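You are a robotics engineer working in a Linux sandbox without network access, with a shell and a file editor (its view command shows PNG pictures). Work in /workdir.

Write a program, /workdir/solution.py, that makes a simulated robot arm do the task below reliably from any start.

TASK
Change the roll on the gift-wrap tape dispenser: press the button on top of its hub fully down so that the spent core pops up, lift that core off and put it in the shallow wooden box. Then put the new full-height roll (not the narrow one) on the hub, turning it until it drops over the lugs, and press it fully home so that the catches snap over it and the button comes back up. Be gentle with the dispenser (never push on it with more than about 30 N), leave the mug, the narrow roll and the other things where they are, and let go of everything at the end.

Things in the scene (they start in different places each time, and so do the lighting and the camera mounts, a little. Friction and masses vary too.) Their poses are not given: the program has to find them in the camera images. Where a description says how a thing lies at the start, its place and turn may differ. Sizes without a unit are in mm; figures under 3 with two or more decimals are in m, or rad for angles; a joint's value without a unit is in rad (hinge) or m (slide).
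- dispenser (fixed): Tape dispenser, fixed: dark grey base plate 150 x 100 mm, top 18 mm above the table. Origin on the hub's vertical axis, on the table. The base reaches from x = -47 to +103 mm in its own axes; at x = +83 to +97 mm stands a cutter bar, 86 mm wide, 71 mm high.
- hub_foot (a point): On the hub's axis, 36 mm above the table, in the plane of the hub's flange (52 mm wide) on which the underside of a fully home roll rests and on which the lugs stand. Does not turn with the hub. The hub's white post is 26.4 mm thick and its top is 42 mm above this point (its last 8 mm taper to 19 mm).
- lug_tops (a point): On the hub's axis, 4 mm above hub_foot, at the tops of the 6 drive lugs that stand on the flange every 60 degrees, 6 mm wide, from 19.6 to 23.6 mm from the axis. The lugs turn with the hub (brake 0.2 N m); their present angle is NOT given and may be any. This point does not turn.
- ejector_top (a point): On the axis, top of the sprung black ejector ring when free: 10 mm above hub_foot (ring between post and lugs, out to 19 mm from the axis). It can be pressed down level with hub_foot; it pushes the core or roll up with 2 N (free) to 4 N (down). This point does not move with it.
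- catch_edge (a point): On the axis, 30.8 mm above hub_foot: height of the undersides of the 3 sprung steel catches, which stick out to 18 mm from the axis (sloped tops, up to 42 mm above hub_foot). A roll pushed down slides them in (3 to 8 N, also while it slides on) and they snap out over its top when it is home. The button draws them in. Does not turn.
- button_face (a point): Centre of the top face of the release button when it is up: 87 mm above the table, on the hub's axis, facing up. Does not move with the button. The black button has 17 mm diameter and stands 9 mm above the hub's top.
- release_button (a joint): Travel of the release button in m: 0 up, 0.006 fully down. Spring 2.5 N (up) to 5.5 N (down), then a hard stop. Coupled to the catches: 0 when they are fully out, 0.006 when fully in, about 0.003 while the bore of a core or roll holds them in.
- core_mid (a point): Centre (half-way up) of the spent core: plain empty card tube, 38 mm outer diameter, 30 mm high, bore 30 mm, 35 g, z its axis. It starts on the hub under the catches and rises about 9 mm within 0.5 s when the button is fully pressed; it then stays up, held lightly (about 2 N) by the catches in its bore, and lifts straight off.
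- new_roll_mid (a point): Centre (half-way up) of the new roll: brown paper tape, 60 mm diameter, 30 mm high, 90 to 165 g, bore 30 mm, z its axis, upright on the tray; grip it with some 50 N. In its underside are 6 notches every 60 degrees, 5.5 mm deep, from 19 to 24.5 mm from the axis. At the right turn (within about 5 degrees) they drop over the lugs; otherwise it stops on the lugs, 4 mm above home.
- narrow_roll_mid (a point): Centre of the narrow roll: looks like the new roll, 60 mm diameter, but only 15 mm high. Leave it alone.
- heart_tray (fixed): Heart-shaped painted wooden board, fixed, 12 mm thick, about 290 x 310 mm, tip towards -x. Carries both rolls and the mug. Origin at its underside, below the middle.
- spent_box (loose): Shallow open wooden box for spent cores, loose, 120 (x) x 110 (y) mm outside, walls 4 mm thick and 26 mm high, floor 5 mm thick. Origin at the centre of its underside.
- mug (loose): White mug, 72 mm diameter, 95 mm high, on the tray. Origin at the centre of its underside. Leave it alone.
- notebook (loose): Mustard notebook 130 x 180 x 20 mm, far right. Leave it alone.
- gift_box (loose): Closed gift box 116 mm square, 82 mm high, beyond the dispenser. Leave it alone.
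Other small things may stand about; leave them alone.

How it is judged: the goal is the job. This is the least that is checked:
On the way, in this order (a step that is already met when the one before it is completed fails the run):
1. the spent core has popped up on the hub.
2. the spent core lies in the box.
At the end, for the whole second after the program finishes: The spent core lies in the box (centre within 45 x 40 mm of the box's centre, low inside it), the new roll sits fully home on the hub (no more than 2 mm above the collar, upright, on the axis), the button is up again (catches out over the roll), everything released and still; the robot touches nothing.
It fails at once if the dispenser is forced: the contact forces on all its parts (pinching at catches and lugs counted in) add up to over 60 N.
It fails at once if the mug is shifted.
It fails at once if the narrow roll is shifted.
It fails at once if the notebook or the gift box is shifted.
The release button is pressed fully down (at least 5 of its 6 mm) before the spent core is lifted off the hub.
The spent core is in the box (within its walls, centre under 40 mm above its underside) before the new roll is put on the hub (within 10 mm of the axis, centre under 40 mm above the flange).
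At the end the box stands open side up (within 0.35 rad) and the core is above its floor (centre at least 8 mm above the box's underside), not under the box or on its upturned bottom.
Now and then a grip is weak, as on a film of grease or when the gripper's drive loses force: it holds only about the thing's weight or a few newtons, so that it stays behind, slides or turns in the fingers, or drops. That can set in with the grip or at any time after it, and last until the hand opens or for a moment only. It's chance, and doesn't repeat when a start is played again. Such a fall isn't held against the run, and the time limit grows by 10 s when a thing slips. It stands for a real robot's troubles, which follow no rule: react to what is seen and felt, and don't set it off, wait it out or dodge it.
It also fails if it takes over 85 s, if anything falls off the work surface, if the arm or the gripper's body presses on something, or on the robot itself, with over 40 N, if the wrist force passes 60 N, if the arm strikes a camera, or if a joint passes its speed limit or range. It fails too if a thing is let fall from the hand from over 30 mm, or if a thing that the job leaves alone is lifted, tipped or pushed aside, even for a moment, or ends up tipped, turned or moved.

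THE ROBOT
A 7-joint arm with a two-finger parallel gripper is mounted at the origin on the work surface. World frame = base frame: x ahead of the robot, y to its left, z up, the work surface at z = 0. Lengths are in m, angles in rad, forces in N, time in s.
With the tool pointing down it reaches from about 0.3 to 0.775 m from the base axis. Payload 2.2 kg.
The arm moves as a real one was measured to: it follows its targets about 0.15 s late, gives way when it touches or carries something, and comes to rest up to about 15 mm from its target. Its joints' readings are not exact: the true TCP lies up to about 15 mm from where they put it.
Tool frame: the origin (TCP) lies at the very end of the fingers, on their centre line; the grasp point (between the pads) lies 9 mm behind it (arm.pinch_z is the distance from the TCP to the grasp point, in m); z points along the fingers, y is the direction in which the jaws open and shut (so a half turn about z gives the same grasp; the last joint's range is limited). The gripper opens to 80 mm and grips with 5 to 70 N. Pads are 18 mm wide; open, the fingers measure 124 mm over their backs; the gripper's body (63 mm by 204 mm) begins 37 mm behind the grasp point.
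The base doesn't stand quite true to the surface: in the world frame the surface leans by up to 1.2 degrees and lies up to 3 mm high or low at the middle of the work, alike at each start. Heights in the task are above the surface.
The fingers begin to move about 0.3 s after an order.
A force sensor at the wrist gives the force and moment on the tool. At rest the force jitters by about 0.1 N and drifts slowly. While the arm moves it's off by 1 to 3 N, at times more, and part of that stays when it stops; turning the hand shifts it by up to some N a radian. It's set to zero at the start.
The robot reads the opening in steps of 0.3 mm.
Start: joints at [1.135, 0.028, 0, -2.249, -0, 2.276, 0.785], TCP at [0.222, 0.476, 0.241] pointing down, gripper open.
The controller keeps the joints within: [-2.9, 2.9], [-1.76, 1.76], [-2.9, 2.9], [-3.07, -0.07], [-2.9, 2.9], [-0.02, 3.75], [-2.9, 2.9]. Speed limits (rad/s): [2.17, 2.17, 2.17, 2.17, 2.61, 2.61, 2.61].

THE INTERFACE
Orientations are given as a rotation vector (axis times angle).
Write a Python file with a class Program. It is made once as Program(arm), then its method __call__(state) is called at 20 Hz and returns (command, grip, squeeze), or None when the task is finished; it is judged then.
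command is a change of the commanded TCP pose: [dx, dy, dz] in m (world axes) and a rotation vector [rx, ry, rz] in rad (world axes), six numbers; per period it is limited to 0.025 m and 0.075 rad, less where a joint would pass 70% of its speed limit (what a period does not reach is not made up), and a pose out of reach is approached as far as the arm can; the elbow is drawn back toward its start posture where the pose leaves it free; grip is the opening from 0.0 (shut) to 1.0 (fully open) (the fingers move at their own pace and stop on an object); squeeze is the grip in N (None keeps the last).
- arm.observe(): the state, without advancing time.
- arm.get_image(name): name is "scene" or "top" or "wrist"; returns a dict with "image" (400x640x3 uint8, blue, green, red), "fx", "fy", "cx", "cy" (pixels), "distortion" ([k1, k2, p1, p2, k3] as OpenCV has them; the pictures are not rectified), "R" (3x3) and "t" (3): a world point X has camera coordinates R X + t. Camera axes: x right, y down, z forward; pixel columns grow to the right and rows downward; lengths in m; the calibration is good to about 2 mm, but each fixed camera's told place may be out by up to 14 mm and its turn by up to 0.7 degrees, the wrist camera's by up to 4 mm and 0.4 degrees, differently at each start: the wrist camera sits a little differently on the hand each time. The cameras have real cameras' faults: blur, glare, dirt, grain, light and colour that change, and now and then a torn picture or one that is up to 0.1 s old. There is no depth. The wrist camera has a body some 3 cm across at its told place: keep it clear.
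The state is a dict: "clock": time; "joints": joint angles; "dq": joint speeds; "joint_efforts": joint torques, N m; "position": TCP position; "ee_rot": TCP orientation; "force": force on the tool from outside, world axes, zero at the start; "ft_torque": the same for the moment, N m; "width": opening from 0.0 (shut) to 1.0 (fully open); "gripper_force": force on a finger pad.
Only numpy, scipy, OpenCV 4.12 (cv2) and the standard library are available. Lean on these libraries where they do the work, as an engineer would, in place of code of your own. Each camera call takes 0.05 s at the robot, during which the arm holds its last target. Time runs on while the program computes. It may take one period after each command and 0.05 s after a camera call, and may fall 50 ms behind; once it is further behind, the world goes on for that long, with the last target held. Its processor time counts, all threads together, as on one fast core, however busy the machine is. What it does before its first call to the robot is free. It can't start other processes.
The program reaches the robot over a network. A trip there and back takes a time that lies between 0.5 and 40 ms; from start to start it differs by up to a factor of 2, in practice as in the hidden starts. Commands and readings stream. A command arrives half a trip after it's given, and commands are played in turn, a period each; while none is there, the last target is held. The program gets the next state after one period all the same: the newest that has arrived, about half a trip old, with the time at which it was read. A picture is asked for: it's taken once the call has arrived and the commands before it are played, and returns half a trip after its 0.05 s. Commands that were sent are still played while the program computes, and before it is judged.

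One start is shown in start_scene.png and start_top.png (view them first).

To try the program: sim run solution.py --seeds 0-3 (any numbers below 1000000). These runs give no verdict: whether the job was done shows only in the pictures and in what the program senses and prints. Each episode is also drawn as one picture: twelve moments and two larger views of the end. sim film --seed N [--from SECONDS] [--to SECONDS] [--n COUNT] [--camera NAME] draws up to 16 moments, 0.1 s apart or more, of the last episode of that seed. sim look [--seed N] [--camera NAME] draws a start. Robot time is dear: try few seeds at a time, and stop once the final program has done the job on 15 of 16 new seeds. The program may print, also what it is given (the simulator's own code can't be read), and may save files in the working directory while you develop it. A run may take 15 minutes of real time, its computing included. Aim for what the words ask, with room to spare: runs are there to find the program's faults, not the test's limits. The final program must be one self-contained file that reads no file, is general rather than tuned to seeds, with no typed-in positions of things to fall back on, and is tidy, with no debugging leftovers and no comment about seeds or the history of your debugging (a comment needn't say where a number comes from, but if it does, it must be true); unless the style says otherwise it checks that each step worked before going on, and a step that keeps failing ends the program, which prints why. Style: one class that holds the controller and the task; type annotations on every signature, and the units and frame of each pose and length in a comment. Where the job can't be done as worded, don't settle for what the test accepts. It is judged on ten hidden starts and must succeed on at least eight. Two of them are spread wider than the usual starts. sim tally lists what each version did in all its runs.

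View /workdir/start_scene.png

View /workdir/start_top.png

```bash
cd /workdir; ls -la; sim --help; sim run --help; sim look --help; sim film --help; nproc; python3 -V
```

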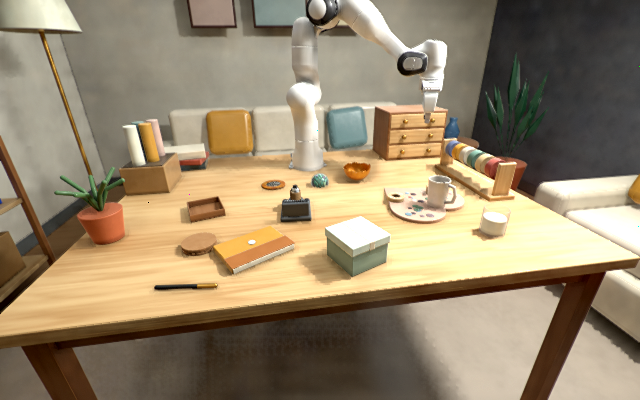

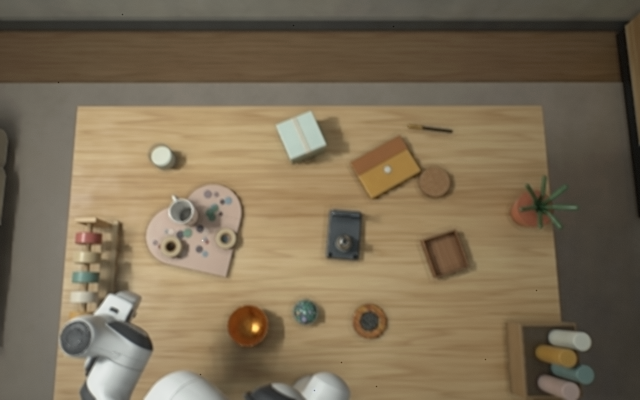

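```text
total 600
drwxr-xr-x  3 agent agent   4096 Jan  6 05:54 .
drwxr-xr-x 23 root  root    4096 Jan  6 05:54 ..
drwxr-xr-x  2 agent agent   4096 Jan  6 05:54 pics
-rw-r--r--  1 agent agent 329987 Jan  1  1970 start_scene.png
-rw-r--r--  1 agent agent 269625 Jan  1  1970 start_top.png
usage: sim [-h] {run,look,film,tally} ...

positional arguments:
  {run,look,film,tally}

options:
  -h, --help            show this help message and exit
usage: sim run [-h] [--seeds SEEDS] [--film] program

positional arguments:
  program

options:
  -h, --help     show this help message and exit
  --seeds SEEDS
  --film
usage: sim look [-h] [--seed SEED] [--camera CAMERA]

options:
  -h, --help       show this help message and exit
  --seed SEED
  --camera CAMERA
usage: sim film [-h] [--seed SEED] [--from START] [--to STOP] [--n N]
                [--camera CAMERA]

options:
  -h, --help       show this help message and exit
  --seed SEED
  --from START
  --to STOP
  --n N
  --camera CAMERA
4
Python 3.13.15
```

```bash
cd /workdir; for s in 1 2 3; do sim look --seed $s --camera top; done; sim look --seed 1 --camera wrist; sim look --seed 1; ls pics; sim tally; python3 -c "import cv2,scipy,numpy;print(cv2.__version__,scipy.__version__,numpy.__version__)"; pip list 2>/dev/null
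```

```text
picture: /workdir/pics/look_1.png
picture: /workdir/pics/look_2.png
picture: /workdir/pics/look_3.png
picture: /workdir/pics/look_4.png
picture: /workdir/pics/look_5.png
look_1.png
look_2.png
look_3.png
look_4.png
look_5.png
no runs yet
4.12.0 1.16.1 2.3.5
```

View /workdir/pics/look_1.png

View /workdir/pics/look_2.png

View /workdir/pics/look_3.png

View /workdir/pics/look_4.png

View /workdir/pics/look_5.png

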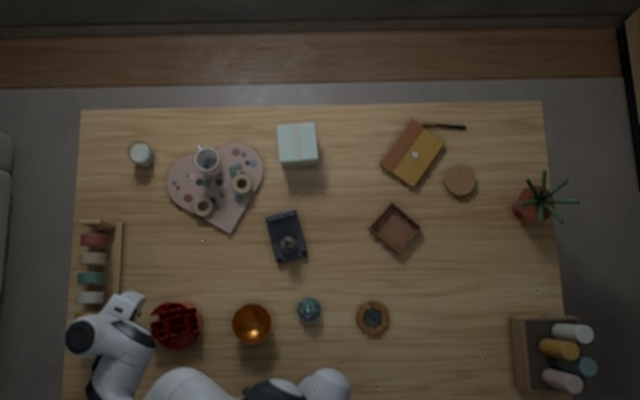

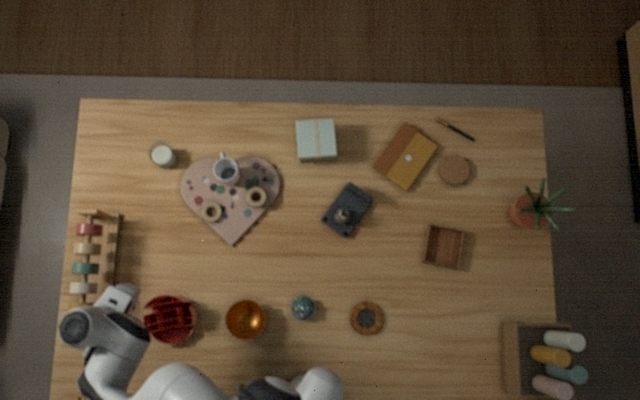

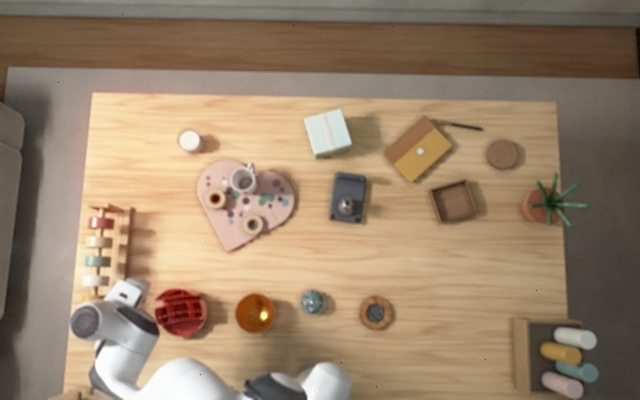

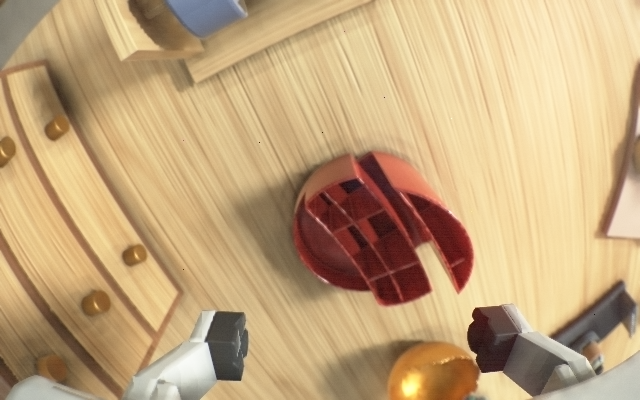

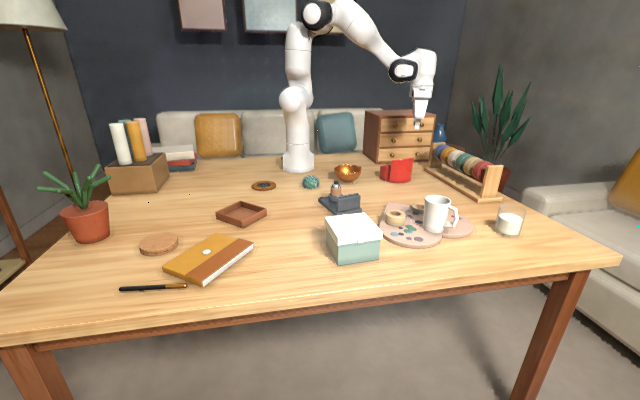

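```bash
cd /workdir; mkdir -p data; cat > probe0.py <<'E'
import pickle, numpy as np, time, os
class Program:
    def __init__(s, arm):
        s.arm=arm
    def __call__(s, st):
        d={'st':st}
        for n in ('top','scene','wrist'):
            d[n]=s.arm.get_image(n)
        d['top2']=s.arm.get_image('top')
        k=len([f for f in os.listdir('data') if f.startswith('p0_')])
        pickle.dump(d,open('data/p0_%d_%d.pkl'%(k,os.getpid()),'wb'))
        print(k,os.getpid(),st, s.arm.pinch_z, [a for a in dir(s.arm) if a[0]!='_'])
        for n in ('top','scene','wrist'):
            print(n,{k:v for k,v in d[n].items() if k!='image'}, -np.array(d[n]['R']).T@d[n]['t'])
        return None
E
time sim run probe0.py --seeds 0-1; ls data pics
```

```text
seed 0: ran (1.55 s)
  peaks (forces smoothed over 0.04 s; joint_speed as a share of its limit): {'wrist_N': 0.05, 'joint_speed': 0.0}
  printed:
    1 1205 {'clock': 0.0, 'joints': array([ 1.13489446e+00,  3.09981798e-02,  1.79571804e-04, -2.24814798e+00,
           -3.57265698e-07,  2.27635182e+00,  7.85410913e-01]), 'dq': array([-0.00094878, -0.00028348, -0.00092332,  0.00062486,  0.00058986,
            0.00036727,  0.00017114]), 'joint_efforts': array([-6.72285980e-01, -3.01192114e+01, -5.31728465e-01,  2.12394600e+01,
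            4.72974400e-01,  2.39951608e+00, -2.76294169e-02]), 'position': array([0.22155771, 0.47589077, 0.23967644]), 'ee_rot': array([ 2.64782429,  1.68796011, -0.00370389]), 'force': array([0., 0., 0.]), 'ft_torque': array([-0.00373422, -0.00241543, -0.00561686]), 'gripper_force': 0.0, 'width': 1.0017391304347827} 0.0088 ['PlanningError', 'get_image', 'observe', 'pinch_z']
    top {'fx': 539.6, 'fy': 539.6, 'cx': 319.5, 'cy': 199.5, 'distortion': array([0., 0., 0., 0., 0.]), 'R': array([[-0.01305674, -0.99988378, -0.00787031],
           [-0.98601082,  0.01418281, -0.16607681],
           [ 0.16616913,  0.00559179, -0.98608141]]), 't': array([-0.01837826,  0.58419915,  1.57063357])} [ 0.31479592 -0.03544437  1.64564986]
    scene {'fx': 306.4, 'fy': 306.4, 'cx': 319.5, 'cy': 199.5, 'distortion': array([0., 0., 0., 0., 0.]), 'R': array([[ 0.15981586,  0.98702754,  0.01534691],
           [ 0.39928508, -0.05041695, -0.91543954],
           [-0.90279029,  0.15242955, -0.4021628 ]]), 't': array([-0.07950694, -0.14919454,  1.50494789])} [ 1.43092997 -0.15844493  0.46987566]
    wrist {'fx': 343.91, 'fy': 345.42, 'cx': 319.5, 'cy': 199.5, 'distortion': array([-0.19351,  0.02   ,  0.     ,  0.     ,  0.     ]), 'R': array([[ 9.06295512e-01, -4.22644196e-01,  5.73226034e-04],
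           [-3.90896672e-01, -8.37700555e-01,  3.81389004e-01],
           [-1.60711657e-01, -3.45875215e-01, -9.24414463e-01]]), 't': array([0.01752979, 0.43655642, 0.53780705])} [0.24119314 0.55912655 0.33064875]
seed 1: ran (1.58 s)
  peaks (forces smoothed over 0.04 s; joint_speed as a share of its limit): {'wrist_N': 0.05, 'joint_speed': 0.0}
  printed:
    0 1206 {'clock': 0.0, 'joints': array([ 1.13490136e+00,  3.10045087e-02,  1.69941038e-04, -2.24815485e+00,
            1.59354092e-06,  2.27637008e+00,  7.85397264e-01]), 'dq': array([-8.25179709e-04,  3.04075570e-05,  6.89229254e-04,  1.35604905e-03,
            6.95953476e-04, -2.74286642e-04,  4.13282396e-04]), 'joint_efforts': array([-6.64732340e-01, -3.00630052e+01, -5.04708070e-01,  2.13063673e+01,
            5.23042219e-01,  2.42110322e+00, -2.85094557e-02]), 'position': array([0.22155909, 0.47589081, 0.23967174]), 'ee_rot': array([ 2.6478193 ,  1.68797491, -0.00369822]), 'force': array([0., 0., 0.]), 'ft_torque': array([ 0.00554278, -0.01268162,  0.00375199]), 'gripper_force': 0.0, 'width': 1.0017391304347827} 0.0088 ['PlanningError', 'get_image', 'observe', 'pinch_z']
    top {'fx': 539.6, 'fy': 539.6, 'cx': 319.5, 'cy': 199.5, 'distortion': array([0., 0., 0., 0., 0.]), 'R': array([[-0.01982941, -0.99962545, -0.01886121],
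           [-0.98480479,  0.02278385, -0.17216395],
           [ 0.1725292 ,  0.0151607 , -0.98488772]]), 't': array([0.01506695, 0.56976619, 1.58657623])} [ 0.28767651 -0.02197377  1.66097683]
    scene {'fx': 306.4, 'fy': 306.4, 'cx': 319.5, 'cy': 199.5, 'distortion': array([0., 0., 0., 0., 0.]), 'R': array([[ 0.1873781 ,  0.98214192,  0.01693228],
           [ 0.3724535 , -0.05508707, -0.92641449],
           [-0.90893775,  0.17989627, -0.37612431]]), 't': array([-0.10232334, -0.15231317,  1.49671223])} [ 1.43632098 -0.1771474   0.42357729]
    wrist {'fx': 343.91, 'fy': 345.42, 'cx': 319.5, 'cy': 199.5, 'distortion': array([-0.19351,  0.02   ,  0.     ,  0.     ,  0.     ]), 'R': array([[ 9.06295414e-01, -4.22644406e-01,  5.73237600e-04],
           [-3.90896889e-01, -8.37700503e-01,  3.81388895e-01],
           [-1.60711682e-01, -3.45875083e-01, -9.24414508e-01]]), 't': array([0.01753371, 0.4365565 , 0.53780859])} [0.24118998 0.55912872 0.33065021]
2 run
data:
p0_0_1206.pkl
p0_1_1205.pkl

pics:
look_1.png
look_2.png
look_3.png
look_4.png
look_5.png

real	0m17.695s
user	0m0.092s
sys	0m0.005s
```

```bash
cd /workdir; time (for s in $(seq 4 27); do f=$(sim look --seed $s --camera top | awk '{print $2}'); cp $f data/top_$s.png; done); python3 -c "
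import cv2,numpy as np
for k in range(2):
  ims=[cv2.imread(f'data/top_{s}.png')[80:370,80:570] for s in range(4+12*k,16+12*k)]
  cv2.imwrite(f'm{k}.png',np.vstack([np.hstack(ims[i*3:i*3+3]) for i in range(4)]))"
```

View /workdir/m0.png

View /workdir/m1.png

```text

real	3m23.169s
user	0m2.201s
sys	0m0.582s
```

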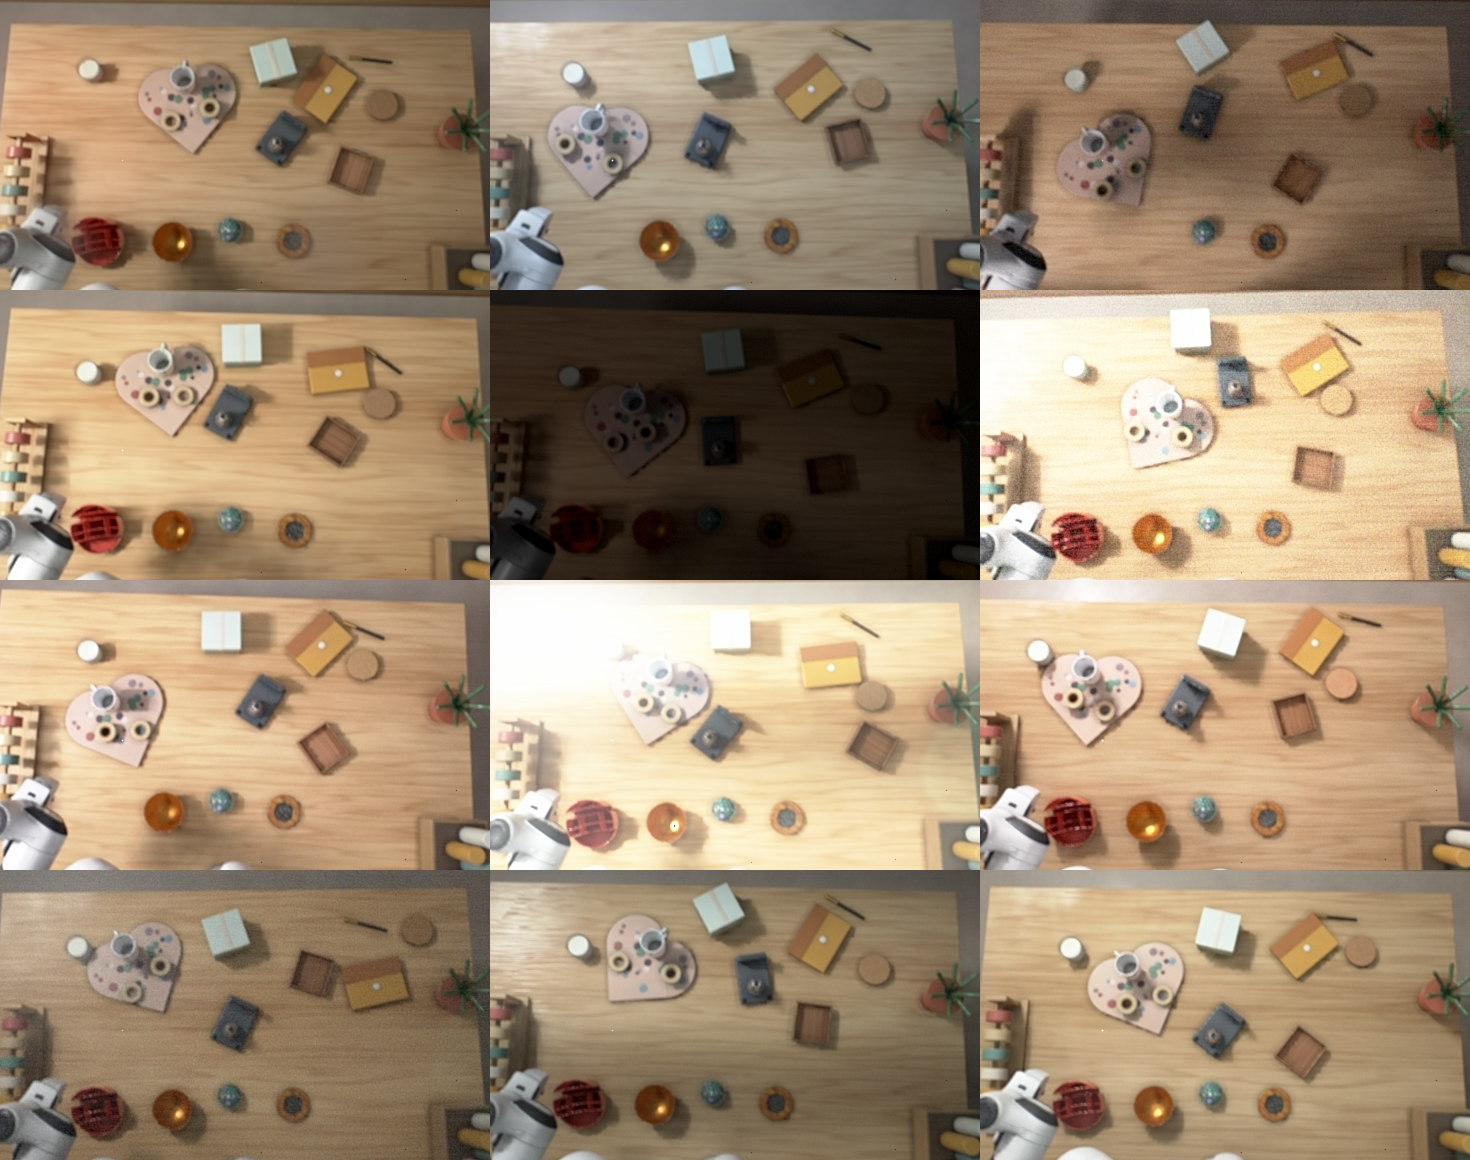

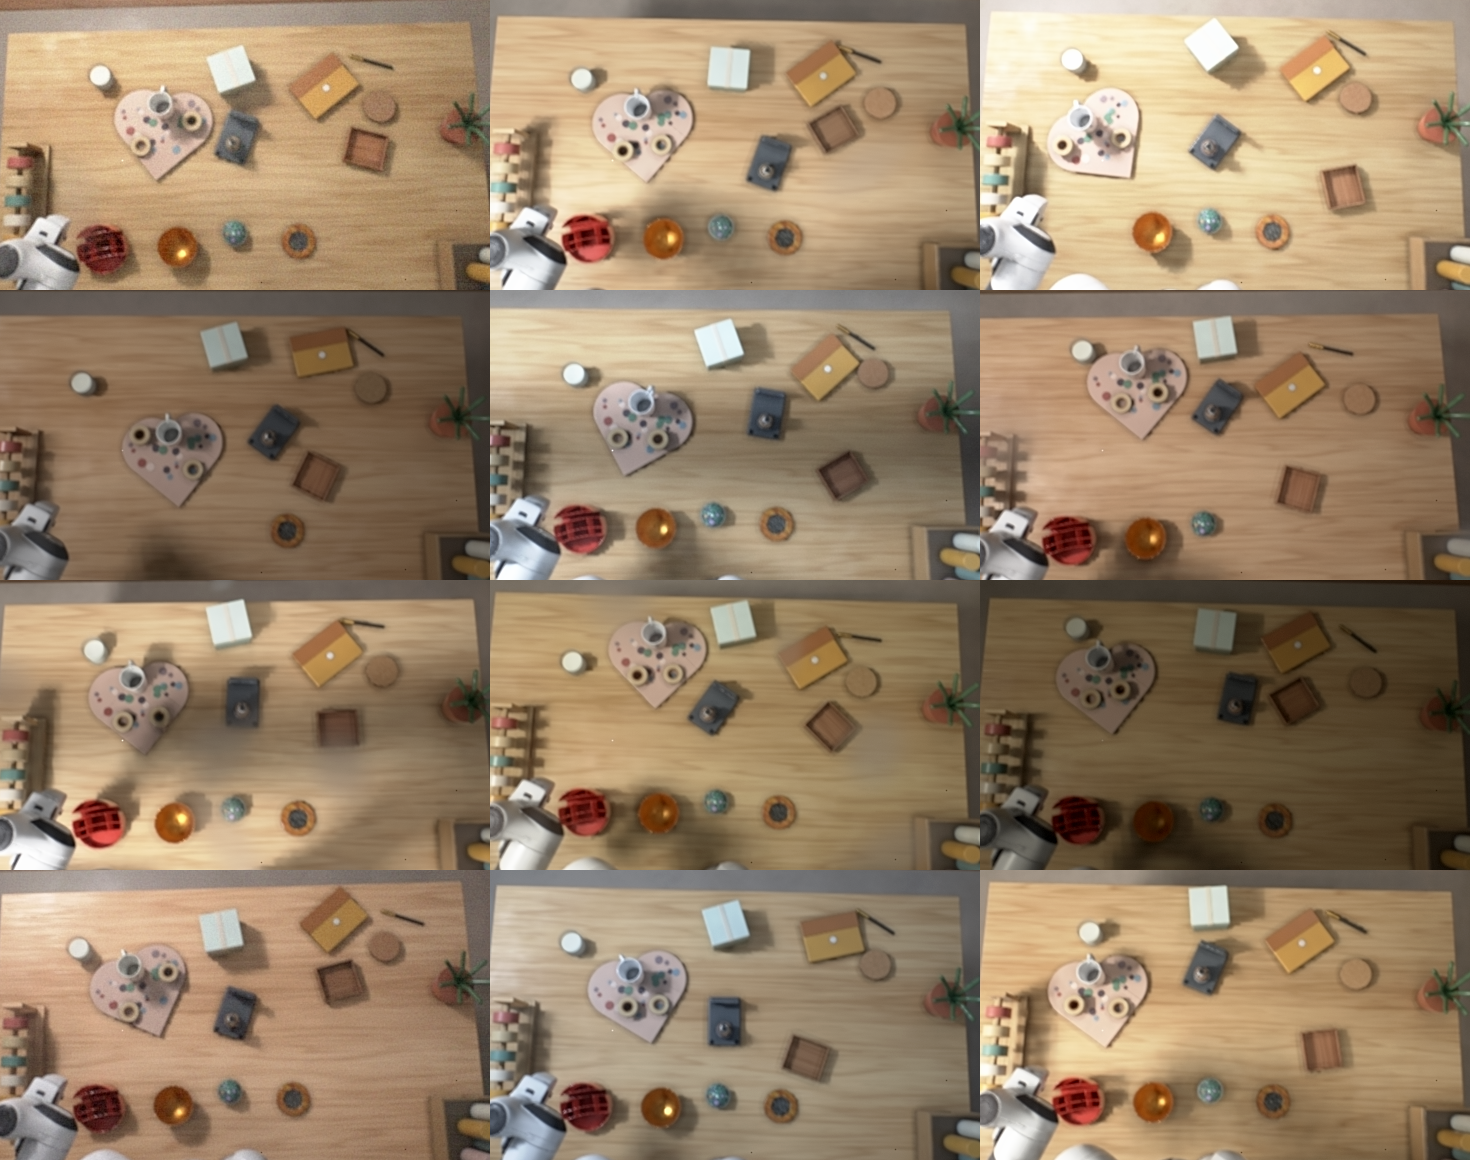

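```bash
cd /workdir; for s in 1 2 3; do cp pics/look_$s.png data/top_$s.png; done; cp start_top.png data/top_0.png; cat > top1.py <<'E'
import cv2,numpy as np,pickle,time
cam=pickle.load(open('data/p0_0_1206.pkl','rb'))['top']
def project(c,P):
    P=np.asarray(P,float); X=P@c['R'].T+c['t']; x=X[...,:2]/X[...,2:]
    r2=(x**2).sum(-1,keepdims=True); k=c['distortion']
    return x*(1+k[0]*r2+k[1]*r2**2)*[c['fx'],c['fy']]+[c['cx'],c['cy']]
res=.004
xs=np.arange(.2,.92,res); ys=np.arange(-.66,.72,res)
G=np.stack(np.meshgrid(xs,ys,[.015],indexing='ij'),-1)[:,:,0]
out=[]
for s in range(28):
    im=cv2.imread(f'data/top_{s}.png'); t=time.time()
    uv=project(cam,G).astype(np.float32)
    m=cv2.remap(cv2.GaussianBlur(im,(0,0),.7),uv,None,cv2.INTER_LINEAR)
    bg=cv2.medianBlur(m,101)
    L=np.log(m+4.)-np.log(bg+4.)
    lum=L.mean(2); blue=L[...,0]-L[...,2]; red=L[...,2]-L[...,1]; mag=L[...,0]+L[...,2]-2*L[...,1]
    out.append(np.hstack([m]+[cv2.cvtColor(np.clip(128+a,0,255).astype(np.uint8),cv2.COLOR_GRAY2BGR) for a in (lum*150,blue*300,red*700,mag*700)]))
cv2.imwrite('m0.png',np.vstack([out[i] for i in (0,2,6,8,9,11,13,24)]))
E
python3 top1.py
```

View /workdir/m0.png

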